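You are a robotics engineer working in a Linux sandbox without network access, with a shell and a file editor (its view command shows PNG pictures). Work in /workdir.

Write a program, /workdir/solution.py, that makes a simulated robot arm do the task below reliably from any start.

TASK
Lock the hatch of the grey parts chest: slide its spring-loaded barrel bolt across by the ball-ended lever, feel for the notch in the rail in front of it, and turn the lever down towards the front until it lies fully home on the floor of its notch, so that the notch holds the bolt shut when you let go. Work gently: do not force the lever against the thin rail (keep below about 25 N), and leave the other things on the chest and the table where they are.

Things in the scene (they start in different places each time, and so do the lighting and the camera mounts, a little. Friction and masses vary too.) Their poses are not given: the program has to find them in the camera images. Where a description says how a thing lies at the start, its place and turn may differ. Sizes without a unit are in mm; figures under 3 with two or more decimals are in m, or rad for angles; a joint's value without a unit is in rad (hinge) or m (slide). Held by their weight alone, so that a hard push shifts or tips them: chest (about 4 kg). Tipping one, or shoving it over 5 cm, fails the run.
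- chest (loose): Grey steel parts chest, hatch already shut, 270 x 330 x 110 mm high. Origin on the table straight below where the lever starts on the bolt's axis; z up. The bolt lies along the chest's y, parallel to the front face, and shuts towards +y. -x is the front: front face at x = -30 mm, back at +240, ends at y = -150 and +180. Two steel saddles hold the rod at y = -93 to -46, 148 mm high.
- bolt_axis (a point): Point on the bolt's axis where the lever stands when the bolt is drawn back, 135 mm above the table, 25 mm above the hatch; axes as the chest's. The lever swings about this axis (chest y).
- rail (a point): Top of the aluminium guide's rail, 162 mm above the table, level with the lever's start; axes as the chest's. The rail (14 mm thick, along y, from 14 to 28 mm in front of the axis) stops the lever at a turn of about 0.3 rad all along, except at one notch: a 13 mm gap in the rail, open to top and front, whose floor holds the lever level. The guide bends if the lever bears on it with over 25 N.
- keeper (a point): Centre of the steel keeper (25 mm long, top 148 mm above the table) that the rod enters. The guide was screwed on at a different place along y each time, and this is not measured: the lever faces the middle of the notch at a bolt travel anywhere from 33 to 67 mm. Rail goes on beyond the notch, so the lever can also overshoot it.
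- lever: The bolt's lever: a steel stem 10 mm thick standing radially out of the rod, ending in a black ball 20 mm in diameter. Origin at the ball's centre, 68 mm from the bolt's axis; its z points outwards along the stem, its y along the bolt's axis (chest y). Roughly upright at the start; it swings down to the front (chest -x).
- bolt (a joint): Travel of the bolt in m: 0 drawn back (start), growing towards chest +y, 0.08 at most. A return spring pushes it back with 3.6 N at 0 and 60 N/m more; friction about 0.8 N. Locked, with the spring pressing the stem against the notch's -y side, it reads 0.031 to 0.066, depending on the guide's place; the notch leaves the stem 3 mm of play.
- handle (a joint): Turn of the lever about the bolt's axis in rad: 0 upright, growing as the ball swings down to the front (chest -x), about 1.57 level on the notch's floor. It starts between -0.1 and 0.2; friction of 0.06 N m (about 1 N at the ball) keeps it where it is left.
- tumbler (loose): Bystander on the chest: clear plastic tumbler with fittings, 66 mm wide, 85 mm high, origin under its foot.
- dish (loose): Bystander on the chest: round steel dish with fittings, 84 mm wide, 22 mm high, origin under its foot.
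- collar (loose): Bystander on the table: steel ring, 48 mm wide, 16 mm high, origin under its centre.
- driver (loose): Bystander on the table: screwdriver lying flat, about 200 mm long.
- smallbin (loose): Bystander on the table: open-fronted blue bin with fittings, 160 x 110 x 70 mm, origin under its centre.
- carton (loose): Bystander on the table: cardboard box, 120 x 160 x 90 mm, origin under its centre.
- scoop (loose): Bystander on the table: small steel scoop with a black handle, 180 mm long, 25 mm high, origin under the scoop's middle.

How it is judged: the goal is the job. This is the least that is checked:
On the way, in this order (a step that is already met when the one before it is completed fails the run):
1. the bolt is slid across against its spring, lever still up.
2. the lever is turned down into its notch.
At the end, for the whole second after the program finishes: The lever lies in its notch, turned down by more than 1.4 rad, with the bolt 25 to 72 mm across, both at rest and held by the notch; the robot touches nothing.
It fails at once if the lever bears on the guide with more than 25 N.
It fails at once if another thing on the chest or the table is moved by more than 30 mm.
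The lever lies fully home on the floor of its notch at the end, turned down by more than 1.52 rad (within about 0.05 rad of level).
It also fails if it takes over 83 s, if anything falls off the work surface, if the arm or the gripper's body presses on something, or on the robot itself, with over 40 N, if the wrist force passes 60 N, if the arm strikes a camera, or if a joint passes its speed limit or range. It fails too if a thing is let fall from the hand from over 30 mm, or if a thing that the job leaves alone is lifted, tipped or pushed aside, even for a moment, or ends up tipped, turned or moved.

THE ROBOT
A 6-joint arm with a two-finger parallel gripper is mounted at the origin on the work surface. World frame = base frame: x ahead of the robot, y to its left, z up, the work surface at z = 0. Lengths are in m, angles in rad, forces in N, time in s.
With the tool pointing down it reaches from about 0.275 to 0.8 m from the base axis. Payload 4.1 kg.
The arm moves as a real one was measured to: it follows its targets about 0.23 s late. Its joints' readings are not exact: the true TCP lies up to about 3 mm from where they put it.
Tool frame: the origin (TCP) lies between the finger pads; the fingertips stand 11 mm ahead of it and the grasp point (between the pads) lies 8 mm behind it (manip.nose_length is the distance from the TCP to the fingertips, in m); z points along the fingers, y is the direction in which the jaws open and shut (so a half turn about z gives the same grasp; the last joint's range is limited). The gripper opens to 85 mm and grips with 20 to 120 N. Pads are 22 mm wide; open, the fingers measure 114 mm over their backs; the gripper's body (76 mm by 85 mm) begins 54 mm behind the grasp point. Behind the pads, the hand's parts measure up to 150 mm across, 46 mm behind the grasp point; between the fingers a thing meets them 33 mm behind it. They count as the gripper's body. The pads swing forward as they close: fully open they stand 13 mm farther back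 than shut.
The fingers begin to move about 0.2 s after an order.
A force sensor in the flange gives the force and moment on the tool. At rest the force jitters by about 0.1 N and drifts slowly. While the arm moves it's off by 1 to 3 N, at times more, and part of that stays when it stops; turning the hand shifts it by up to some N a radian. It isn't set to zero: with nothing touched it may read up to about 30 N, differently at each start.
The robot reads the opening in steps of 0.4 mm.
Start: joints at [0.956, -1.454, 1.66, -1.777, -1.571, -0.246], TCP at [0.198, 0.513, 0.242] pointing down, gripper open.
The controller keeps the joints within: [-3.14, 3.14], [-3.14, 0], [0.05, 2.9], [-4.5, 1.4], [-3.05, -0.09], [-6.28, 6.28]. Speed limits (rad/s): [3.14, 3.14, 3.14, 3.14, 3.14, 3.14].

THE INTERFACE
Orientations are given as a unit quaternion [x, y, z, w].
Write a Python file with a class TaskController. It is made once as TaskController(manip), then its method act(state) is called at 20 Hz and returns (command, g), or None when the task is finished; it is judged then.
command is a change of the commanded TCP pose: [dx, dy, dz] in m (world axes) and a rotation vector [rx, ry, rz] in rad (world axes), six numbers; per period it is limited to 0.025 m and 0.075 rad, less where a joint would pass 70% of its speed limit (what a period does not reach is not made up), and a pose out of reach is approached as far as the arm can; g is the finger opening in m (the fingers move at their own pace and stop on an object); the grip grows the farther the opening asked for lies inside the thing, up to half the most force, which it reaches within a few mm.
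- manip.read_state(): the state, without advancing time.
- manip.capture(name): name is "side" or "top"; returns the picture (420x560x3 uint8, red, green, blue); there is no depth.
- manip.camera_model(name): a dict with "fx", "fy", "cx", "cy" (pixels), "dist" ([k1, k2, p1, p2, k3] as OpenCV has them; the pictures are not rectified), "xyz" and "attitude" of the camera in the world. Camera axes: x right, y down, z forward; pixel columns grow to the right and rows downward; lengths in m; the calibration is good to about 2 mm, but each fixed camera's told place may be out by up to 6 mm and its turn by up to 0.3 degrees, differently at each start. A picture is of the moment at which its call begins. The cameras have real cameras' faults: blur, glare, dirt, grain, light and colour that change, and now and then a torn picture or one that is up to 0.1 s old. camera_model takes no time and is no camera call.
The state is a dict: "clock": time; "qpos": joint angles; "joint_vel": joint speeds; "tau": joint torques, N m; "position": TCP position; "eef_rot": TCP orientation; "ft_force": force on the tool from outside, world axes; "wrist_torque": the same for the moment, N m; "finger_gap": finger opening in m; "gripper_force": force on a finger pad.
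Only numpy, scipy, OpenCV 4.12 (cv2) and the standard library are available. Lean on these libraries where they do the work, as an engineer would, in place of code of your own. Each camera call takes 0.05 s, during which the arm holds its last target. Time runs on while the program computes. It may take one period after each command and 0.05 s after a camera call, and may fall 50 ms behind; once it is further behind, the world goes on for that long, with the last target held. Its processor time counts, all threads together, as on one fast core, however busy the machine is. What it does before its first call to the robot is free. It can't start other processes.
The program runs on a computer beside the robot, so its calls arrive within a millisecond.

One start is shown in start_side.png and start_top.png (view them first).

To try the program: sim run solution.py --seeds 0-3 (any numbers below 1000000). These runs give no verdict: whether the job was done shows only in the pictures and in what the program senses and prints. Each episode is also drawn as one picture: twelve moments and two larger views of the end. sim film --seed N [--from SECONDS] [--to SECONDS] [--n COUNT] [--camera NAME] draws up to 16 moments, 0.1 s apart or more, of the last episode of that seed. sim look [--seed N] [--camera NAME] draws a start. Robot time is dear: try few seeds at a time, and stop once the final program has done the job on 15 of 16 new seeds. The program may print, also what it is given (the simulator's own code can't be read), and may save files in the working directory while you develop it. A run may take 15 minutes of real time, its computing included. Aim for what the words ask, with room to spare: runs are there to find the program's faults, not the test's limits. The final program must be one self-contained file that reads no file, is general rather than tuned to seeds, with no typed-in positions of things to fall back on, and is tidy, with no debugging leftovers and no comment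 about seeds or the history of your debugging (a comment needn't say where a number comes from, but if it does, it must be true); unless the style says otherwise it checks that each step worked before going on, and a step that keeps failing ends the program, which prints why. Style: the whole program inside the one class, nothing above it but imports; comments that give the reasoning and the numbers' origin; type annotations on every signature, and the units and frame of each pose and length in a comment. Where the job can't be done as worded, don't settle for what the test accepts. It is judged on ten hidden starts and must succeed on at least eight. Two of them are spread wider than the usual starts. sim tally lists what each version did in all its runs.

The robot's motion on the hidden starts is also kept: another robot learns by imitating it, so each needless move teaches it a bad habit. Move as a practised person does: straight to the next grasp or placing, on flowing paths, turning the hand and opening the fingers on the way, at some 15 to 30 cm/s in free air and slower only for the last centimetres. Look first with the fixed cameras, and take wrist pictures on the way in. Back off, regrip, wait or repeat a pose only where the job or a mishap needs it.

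View /workdir/start_side.png

View /workdir/start_top.png

```bash
cd /workdir; ls -la; sim --help; sim run --help; sim look --help; sim film --help; python3 -c "import numpy, scipy, cv2; print(numpy.__version__, scipy.__version__, cv2.__version__)"; nproc
```

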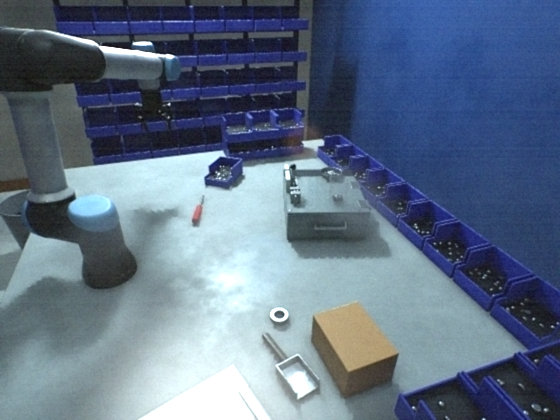

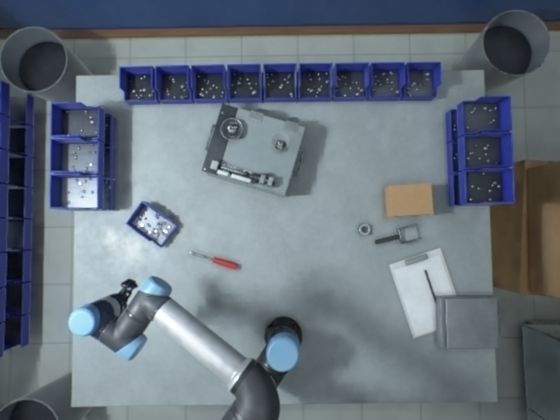

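```text
total 588
drwxr-xr-x  3 agent agent   4096 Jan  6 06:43 .
drwxr-xr-x 23 root  root    4096 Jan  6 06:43 ..
drwxr-xr-x  2 agent agent   4096 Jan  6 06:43 pics
-rw-r--r--  1 agent agent 336734 Jan  1  1970 start_side.png
-rw-r--r--  1 agent agent 249815 Jan  1  1970 start_top.png
usage: sim [-h] {run,look,film,tally} ...

positional arguments:
  {run,look,film,tally}

options:
  -h, --help            show this help message and exit
usage: sim run [-h] [--seeds SEEDS] [--film] program

positional arguments:
  program

options:
  -h, --help     show this help message and exit
  --seeds SEEDS
  --film
usage: sim look [-h] [--seed SEED] [--camera CAMERA]

options:
  -h, --help       show this help message and exit
  --seed SEED
  --camera CAMERA
usage: sim film [-h] [--seed SEED] [--from START] [--to STOP] [--n N]
                [--camera CAMERA]

options:
  -h, --help       show this help message and exit
  --seed SEED
  --from START
  --to STOP
  --n N
  --camera CAMERA
2.3.5 1.16.1 4.12.0
4
```

```bash
cd /workdir; sim look --seed 1; sim look --seed 2 --camera top; ls -la pics; sim tally
cat > grab.py <<'E'
import numpy as np, cv2, pickle, os, time
class TaskController:
    def __init__(self, manip):
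        self.m=manip
    def act(self, s):
        d={'state':s,'nose':self.m.nose_length}
        for n in ('top','side'):
            d[n]=[self.m.capture(n) for _ in range(4)]
            d[n+'_cam']=self.m.camera_model(n)
        os.makedirs('data',exist_ok=True)
        k=len(os.listdir('data'))
        pickle.dump(d,open('data/%d_%d.pkl'%(k,os.getpid()),'wb'))
        print(k,s,d['top_cam'],d['side_cam'],d['nose'], [a for a in dir(self.m) if a[0]!='_'])
        return None
E
sim run grab.py --seeds 0-1; ls data pics
```

```text
picture: /workdir/pics/look_1.png
picture: /workdir/pics/look_2.png
total 604
drwxr-xr-x 2 agent agent   4096 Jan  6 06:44 .
drwxr-xr-x 3 agent agent   4096 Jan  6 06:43 ..
-rw-r--r-- 1 agent agent 301756 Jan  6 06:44 look_1.png
-rw-r--r-- 1 agent agent 303229 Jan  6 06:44 look_2.png
no runs yet
seed 0: ran (1.7 s)
  peaks (forces smoothed over 0.04 s; joint_speed as a share of its limit): {'wrist_N': 0.02, 'joint_speed': 0.0}
  printed:
    1 {'clock': 0.0, 'qpos': array([ 0.955884, -1.453512,  1.660032, -1.777296, -1.5708  , -0.246144]), 'joint_vel': array([ 6.08785074e-04, -2.99430007e-04, -1.51731714e-03, -1.15953258e-03,
           -1.02765671e-03,  3.64194770e-05]), 'tau': array([ 1.36582038e-02, -2.78397146e+01, -2.27006910e+01, -2.54306710e+00,
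           -1.03720590e-02,  6.52837621e-03]), 'position': array([0.19825581, 0.51299335, 0.24229665]), 'eef_rot': array([ 8.24762643e-01,  5.65479073e-01, -8.89197163e-06,  5.25362705e-06]), 'ft_force': array([  4.38042968,   7.72059513, -12.88743276]), 'wrist_torque': array([ 0.18957149, -0.24758326, -0.08329592]), 'gripper_force': 0.0, 'finger_gap': 0.08558} {'fx': 373.12333333333333, 'fy': 373.12333333333333, 'cx': 279.5, 'cy': 209.5, 'dist': array([-0.05,  0.06,  0.  ,  0.  ,  0.  ]), 'xyz': array([ 0.41069684, -0.01841179,  1.50931554]), 'attitude': array([-0.70396575,  0.7091196 , -0.02872536,  0.02750407])} {'fx': 370.37, 'fy': 370.37, 'cx': 279.5, 'cy': 209.5, 'dist': array([-0.05,  0.06,  0.  ,  0.  ,  0.  ]), 'xyz': array([ 0.20441265, -0.95878739,  0.70299263]), 'attitude': array([ 0.85412834, -0.13683772,  0.08384272, -0.49468234])} 0.011 ['PlanningError', 'camera_model', 'capture', 'nose_length', 'read_state']
seed 1: ran (1.7 s)
  peaks (forces smoothed over 0.04 s; joint_speed as a share of its limit): {'wrist_N': 0.02, 'joint_speed': 0.0}
  printed:
    0 {'clock': 0.0, 'qpos': array([ 0.955908, -1.453488,  1.660008, -1.777308, -1.5708  , -0.246096]), 'joint_vel': array([-0.00041647,  0.0004233 , -0.00129865, -0.00060419,  0.00182531,
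            0.00133006]), 'tau': array([ 1.71947170e-02, -2.78610999e+01, -2.26926194e+01, -2.54064520e+00,
            7.64922515e-03,  1.51918663e-02]), 'position': array([0.19825116, 0.51300895, 0.24229666]), 'eef_rot': array([ 8.24769429e-01,  5.65469176e-01, -3.26570754e-06,  3.16893381e-06]), 'ft_force': array([ 0.95672132, -7.85835426, -3.33663767]), 'wrist_torque': array([-0.07851132,  0.03229214, -0.08930782]), 'gripper_force': 0.0, 'finger_gap': 0.08558} {'fx': 373.12333333333333, 'fy': 373.12333333333333, 'cx': 279.5, 'cy': 209.5, 'dist': array([-0.05,  0.06,  0.  ,  0.  ,  0.  ]), 'xyz': array([ 0.39319082, -0.00783924,  1.53037494]), 'attitude': array([-0.69923338,  0.7135541 , -0.03008168,  0.03175409])} {'fx': 370.37, 'fy': 370.37, 'cx': 279.5, 'cy': 209.5, 'dist': array([-0.05,  0.06,  0.  ,  0.  ,  0.  ]), 'xyz': array([ 0.20397935, -0.94445848,  0.71741098]), 'attitude': array([ 0.85493615, -0.15261984,  0.07360202, -0.49027962])} 0.011 ['PlanningError', 'camera_model', 'capture', 'nose_length', 'read_state']
2 run
data:
0_993.pkl
1_992.pkl

pics:
look_1.png
look_2.png
```

View /workdir/pics/look_1.png

View /workdir/pics/look_2.png

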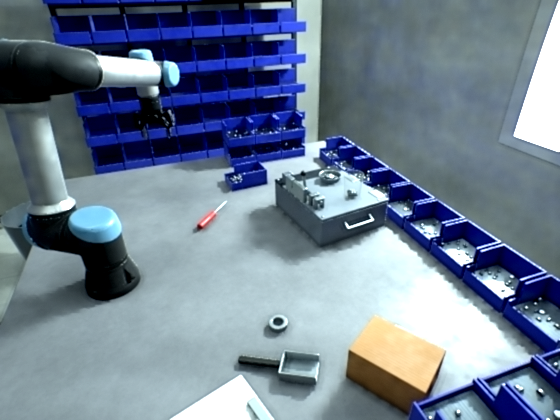

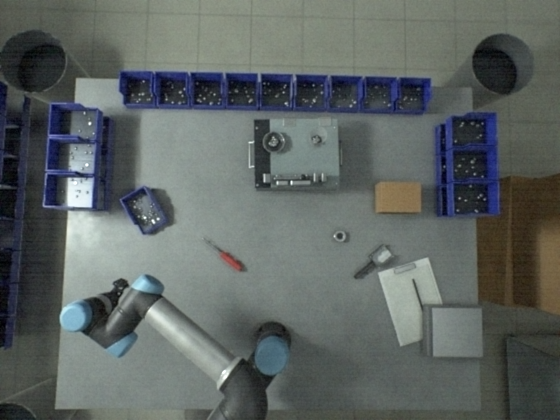

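```bash
cd /workdir; rm -r data; sed -i "s/print(k,s.*/print(os.getpid(), name)/; s/k=len(os.listdir('data'))/name='%.6f'%time.time()/; s#'data/%d_%d.pkl'%(k,os.getpid())#'data/%s.pkl'%name#" grab.py; sim run grab.py --seeds 0-15 > grab.log; python3 - <<'E'
import re,os
t=open('grab.log').read()
for s,n in re.findall(r'seed (\d+):.*?printed:\s+\d+ ([\d.]+)',t,re.S):
    os.rename('data/%s.pkl'%n,'data/s%s.pkl'%s)
E
ls data
cat > zoom.py <<'E'
import pickle,numpy as np,cv2,sys
from scipy.spatial.transform import Rotation as R
def proj(c,P):
    Rm=R.from_quat(c['attitude']).as_matrix()
    p=(np.atleast_2d(P)-c['xyz'])@Rm
    K=np.array([[c['fx'],0,c['cx']],[0,c['fy'],c['cy']],[0,0,1]])
    return cv2.projectPoints(p,np.zeros(3),np.zeros(3),K,c['dist'])[0][:,0]
if __name__=='__main__':
  for cam in('top','side'):
    T=[]
    for s in range(16):
        d=pickle.load(open('data/s%d.pkl'%s,'rb'))
        im=np.mean(d[cam],0).astype(np.uint8)
        u,v=proj(d[cam+'_cam'],[.64,0.0,.1])[0].astype(int)
        T.append(cv2.resize(im[v-70:v+70,u-90:u+90,::-1],None,fx=2.6,fy=2.6,interpolation=cv2.INTER_CUBIC))
    cv2.imwrite('pics/z_%s.png'%cam,np.vstack([np.hstack(T[i:i+4]) for i in range(0,16,4)]))
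E
python3 zoom.py
```

View /workdir/pics/z_top.png

View /workdir/pics/z_side.png

```text
s0.pkl
s1.pkl
s10.pkl
s11.pkl
s12.pkl
s13.pkl
s14.pkl
s15.pkl
s2.pkl
s3.pkl
s4.pkl
s5.pkl
s6.pkl
s7.pkl
s8.pkl
s9.pkl
```

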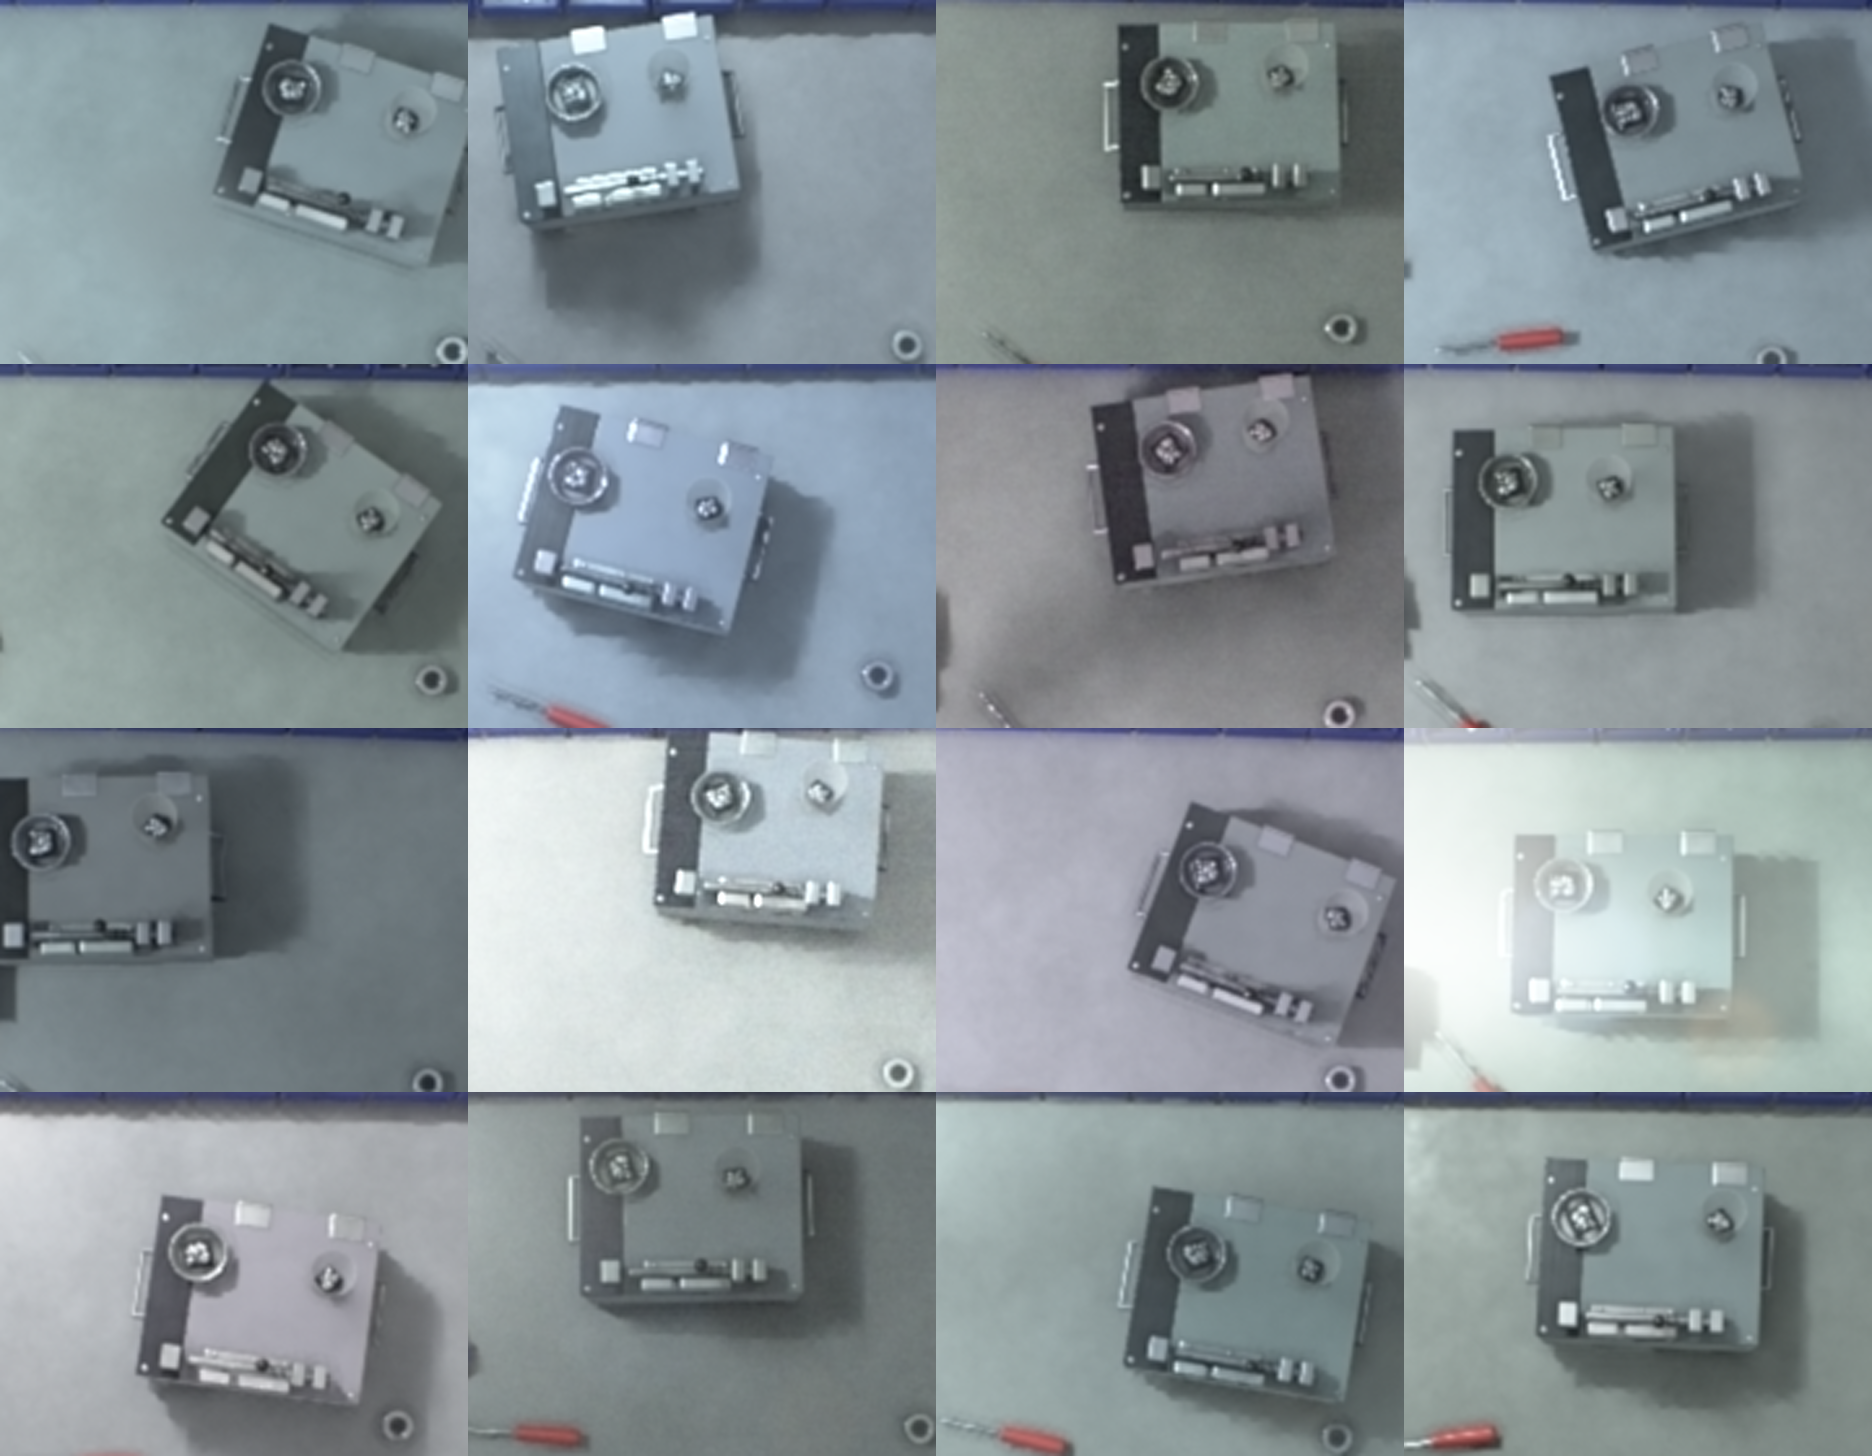

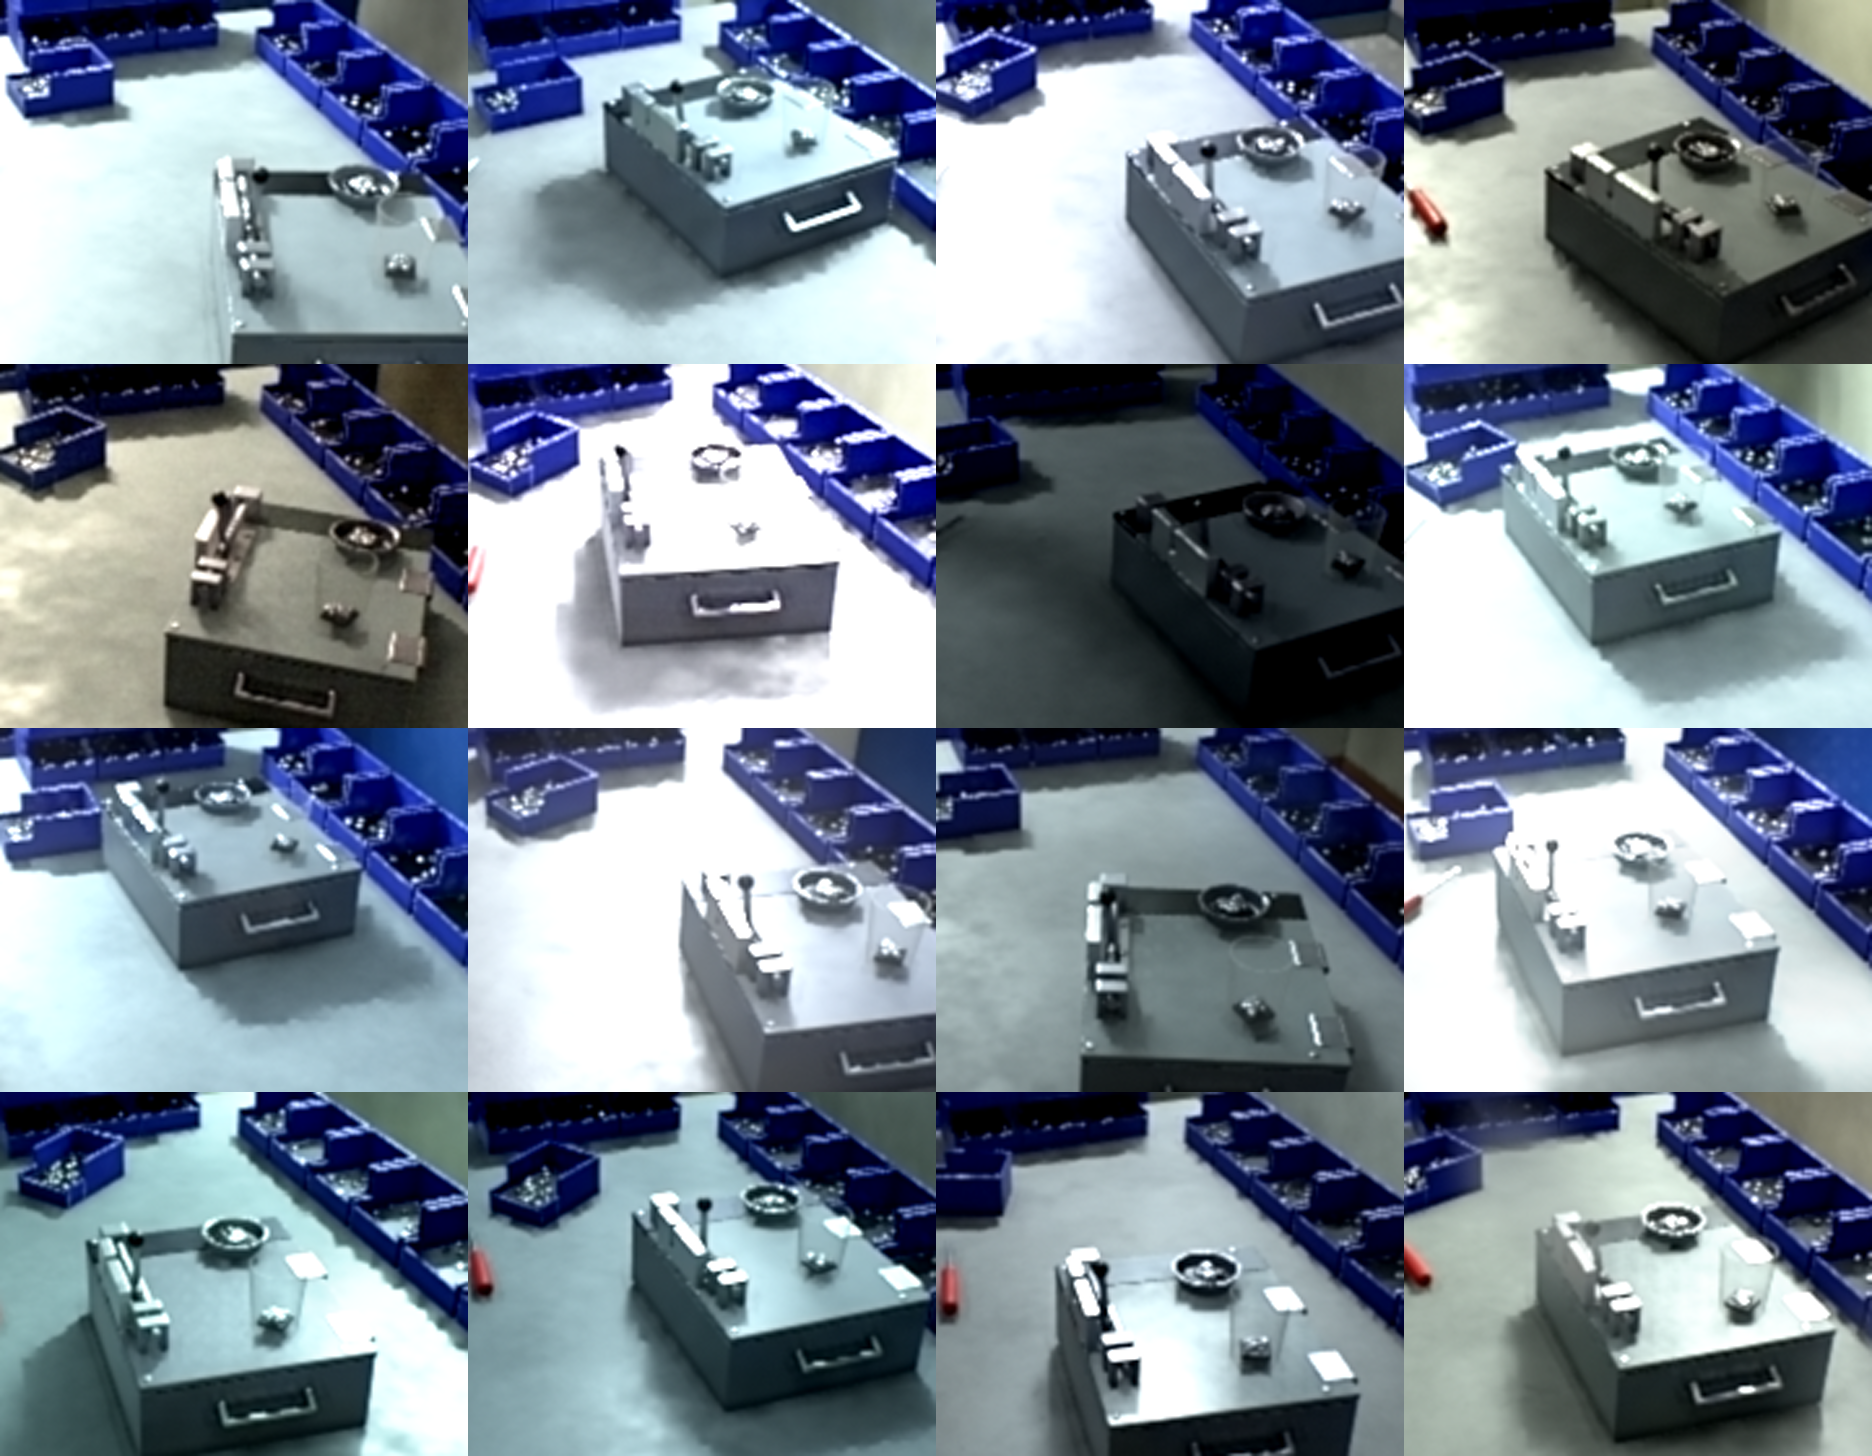

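```bash
cd /workdir; cat > p1.py <<'E'
import pickle,numpy as np,cv2,time
from zoom import proj
def load(s): return pickle.load(open('data/s%d.pkl'%s,'rb'))
def W(pose,P):
    c,s=np.cos(pose[2]),np.sin(pose[2]);P=np.asarray(P,float)
    return np.stack([pose[0]+c*P[...,0]-s*P[...,1],pose[1]+s*P[...,0]+c*P[...,1],P[...,2]],-1)
def rect(im,cam,pose,xs,ys,z):
    X,Y=np.meshgrid(xs,ys,indexing='ij')
    uv=proj(cam,W(pose,np.stack([X,Y,0*X+z],-1)).reshape(-1,3)).reshape(*X.shape,2).astype(np.float32)
    return cv2.remap(im,uv,None,cv2.INTER_CUBIC,borderMode=cv2.BORDER_REPLICATE)
def coarse(g,cam):
    r=.004;xs=np.arange(.1,1.15,r);ys=np.arange(-.65,.65,r)
    I=rect(np.log(g+8),cam,(0,0,0),xs,ys,.125)
    I=I-cv2.GaussianBlur(I,(0,0),5)
    n=64;a=np.arange(-n,n+1)*r;X,Y=np.meshgrid(a,a,indexing='ij');best=(-1,)
    for yaw in np.radians(np.arange(-70,71,3)):
        c,s=np.cos(yaw),np.sin(yaw);x=c*X+s*Y+.105;y=-s*X+c*Y+.015
        B=lambda x0,x1,y0,y1:(x>x0)&(x<x1)&(y>y0)&(y<y1)
        T=np.zeros_like(x,np.float32);T[B(-.03,.24,.12,.18)]=-1;T[B(-.015,.015,.122,.147)]=.4;T[B(-.028,-.014,-.02,.1)]=.6;T[B(-.013,-.006,-.04,.1)]=-.6
        T=cv2.GaussianBlur(T,(0,0),.8);T-=cv2.GaussianBlur(T,(0,0),5)
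        m=cv2.matchTemplate(I,T,cv2.TM_CCOEFF_NORMED);_,v,_,l=cv2.minMaxLoc(m)
        if v>best[0]: best=(v,xs[l[1]+n]-c*.105+s*.015,ys[l[0]+n]-s*.105-c*.015,yaw)
    return best
if __name__=='__main__':
  T=[];P=[]
  for s in range(16):
    d=load(s);g=np.mean(d['top'],0).mean(2).astype(np.float32);t=time.time()
    b=coarse(g,d['top_cam']);print(s,np.round(b,3),time.time()-t);P.append(b[1:])
    im=rect(g,d['top_cam'],b[1:],np.arange(.06,-.06,-.0005),np.arange(.22,-.18,-.0005),.15)
    T.append(cv2.normalize(im,None,0,255,cv2.NORM_MINMAX))
  np.save('coarse.npy',P)
  cv2.imwrite('pics/r.png',np.vstack([np.hstack(T[i:i+2]) for i in range(0,16,2)]))
E
python3 p1.py
```

View /workdir/pics/r.png

```text
0 [ 0.454  0.6   -0.146 -0.332] 0.3299746513366699
1 [0.183 0.378 0.329 0.14 ] 0.24231743812561035
2 [ 0.452  0.648 -0.101  0.035] 0.2177262306213379
3 [ 0.547  0.62  -0.099  0.297] 0.19038057327270508
4 [ 0.431  0.601 -0.056 -0.593] 0.24519777297973633
5 [ 0.35   0.579  0.101 -0.279] 0.24395203590393066
6 [ 0.461  0.648 -0.093  0.192] 0.18546271324157715
7 [0.455 0.584 0.091 0.035] 0.2537374496459961
8 [0.377 0.604 0.183 0.035] 0.2571737766265869
9 [ 0.353  0.666 -0.108 -0.122] 0.2452867031097412
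10 [ 0.522  0.524 -0.118 -0.332] 0.18629193305969238
11 [ 0.377  0.519  0.009 -0.017] 0.2488417625427246
12 [ 0.481  0.502 -0.04  -0.122] 0.25043368339538574
13 [ 0.312  0.648 -0.001  0.035] 0.23153257369995117
14 [ 0.562  0.51  -0.116 -0.122] 0.24058866500854492
15 [ 0.381  0.575 -0.031 -0.017] 0.2531697750091553
[ WARN:0@7.309] global loadsave.cpp:1063 imwrite_ Unsupported depth image for selected encoder is fallbacked to CV_8U.
```

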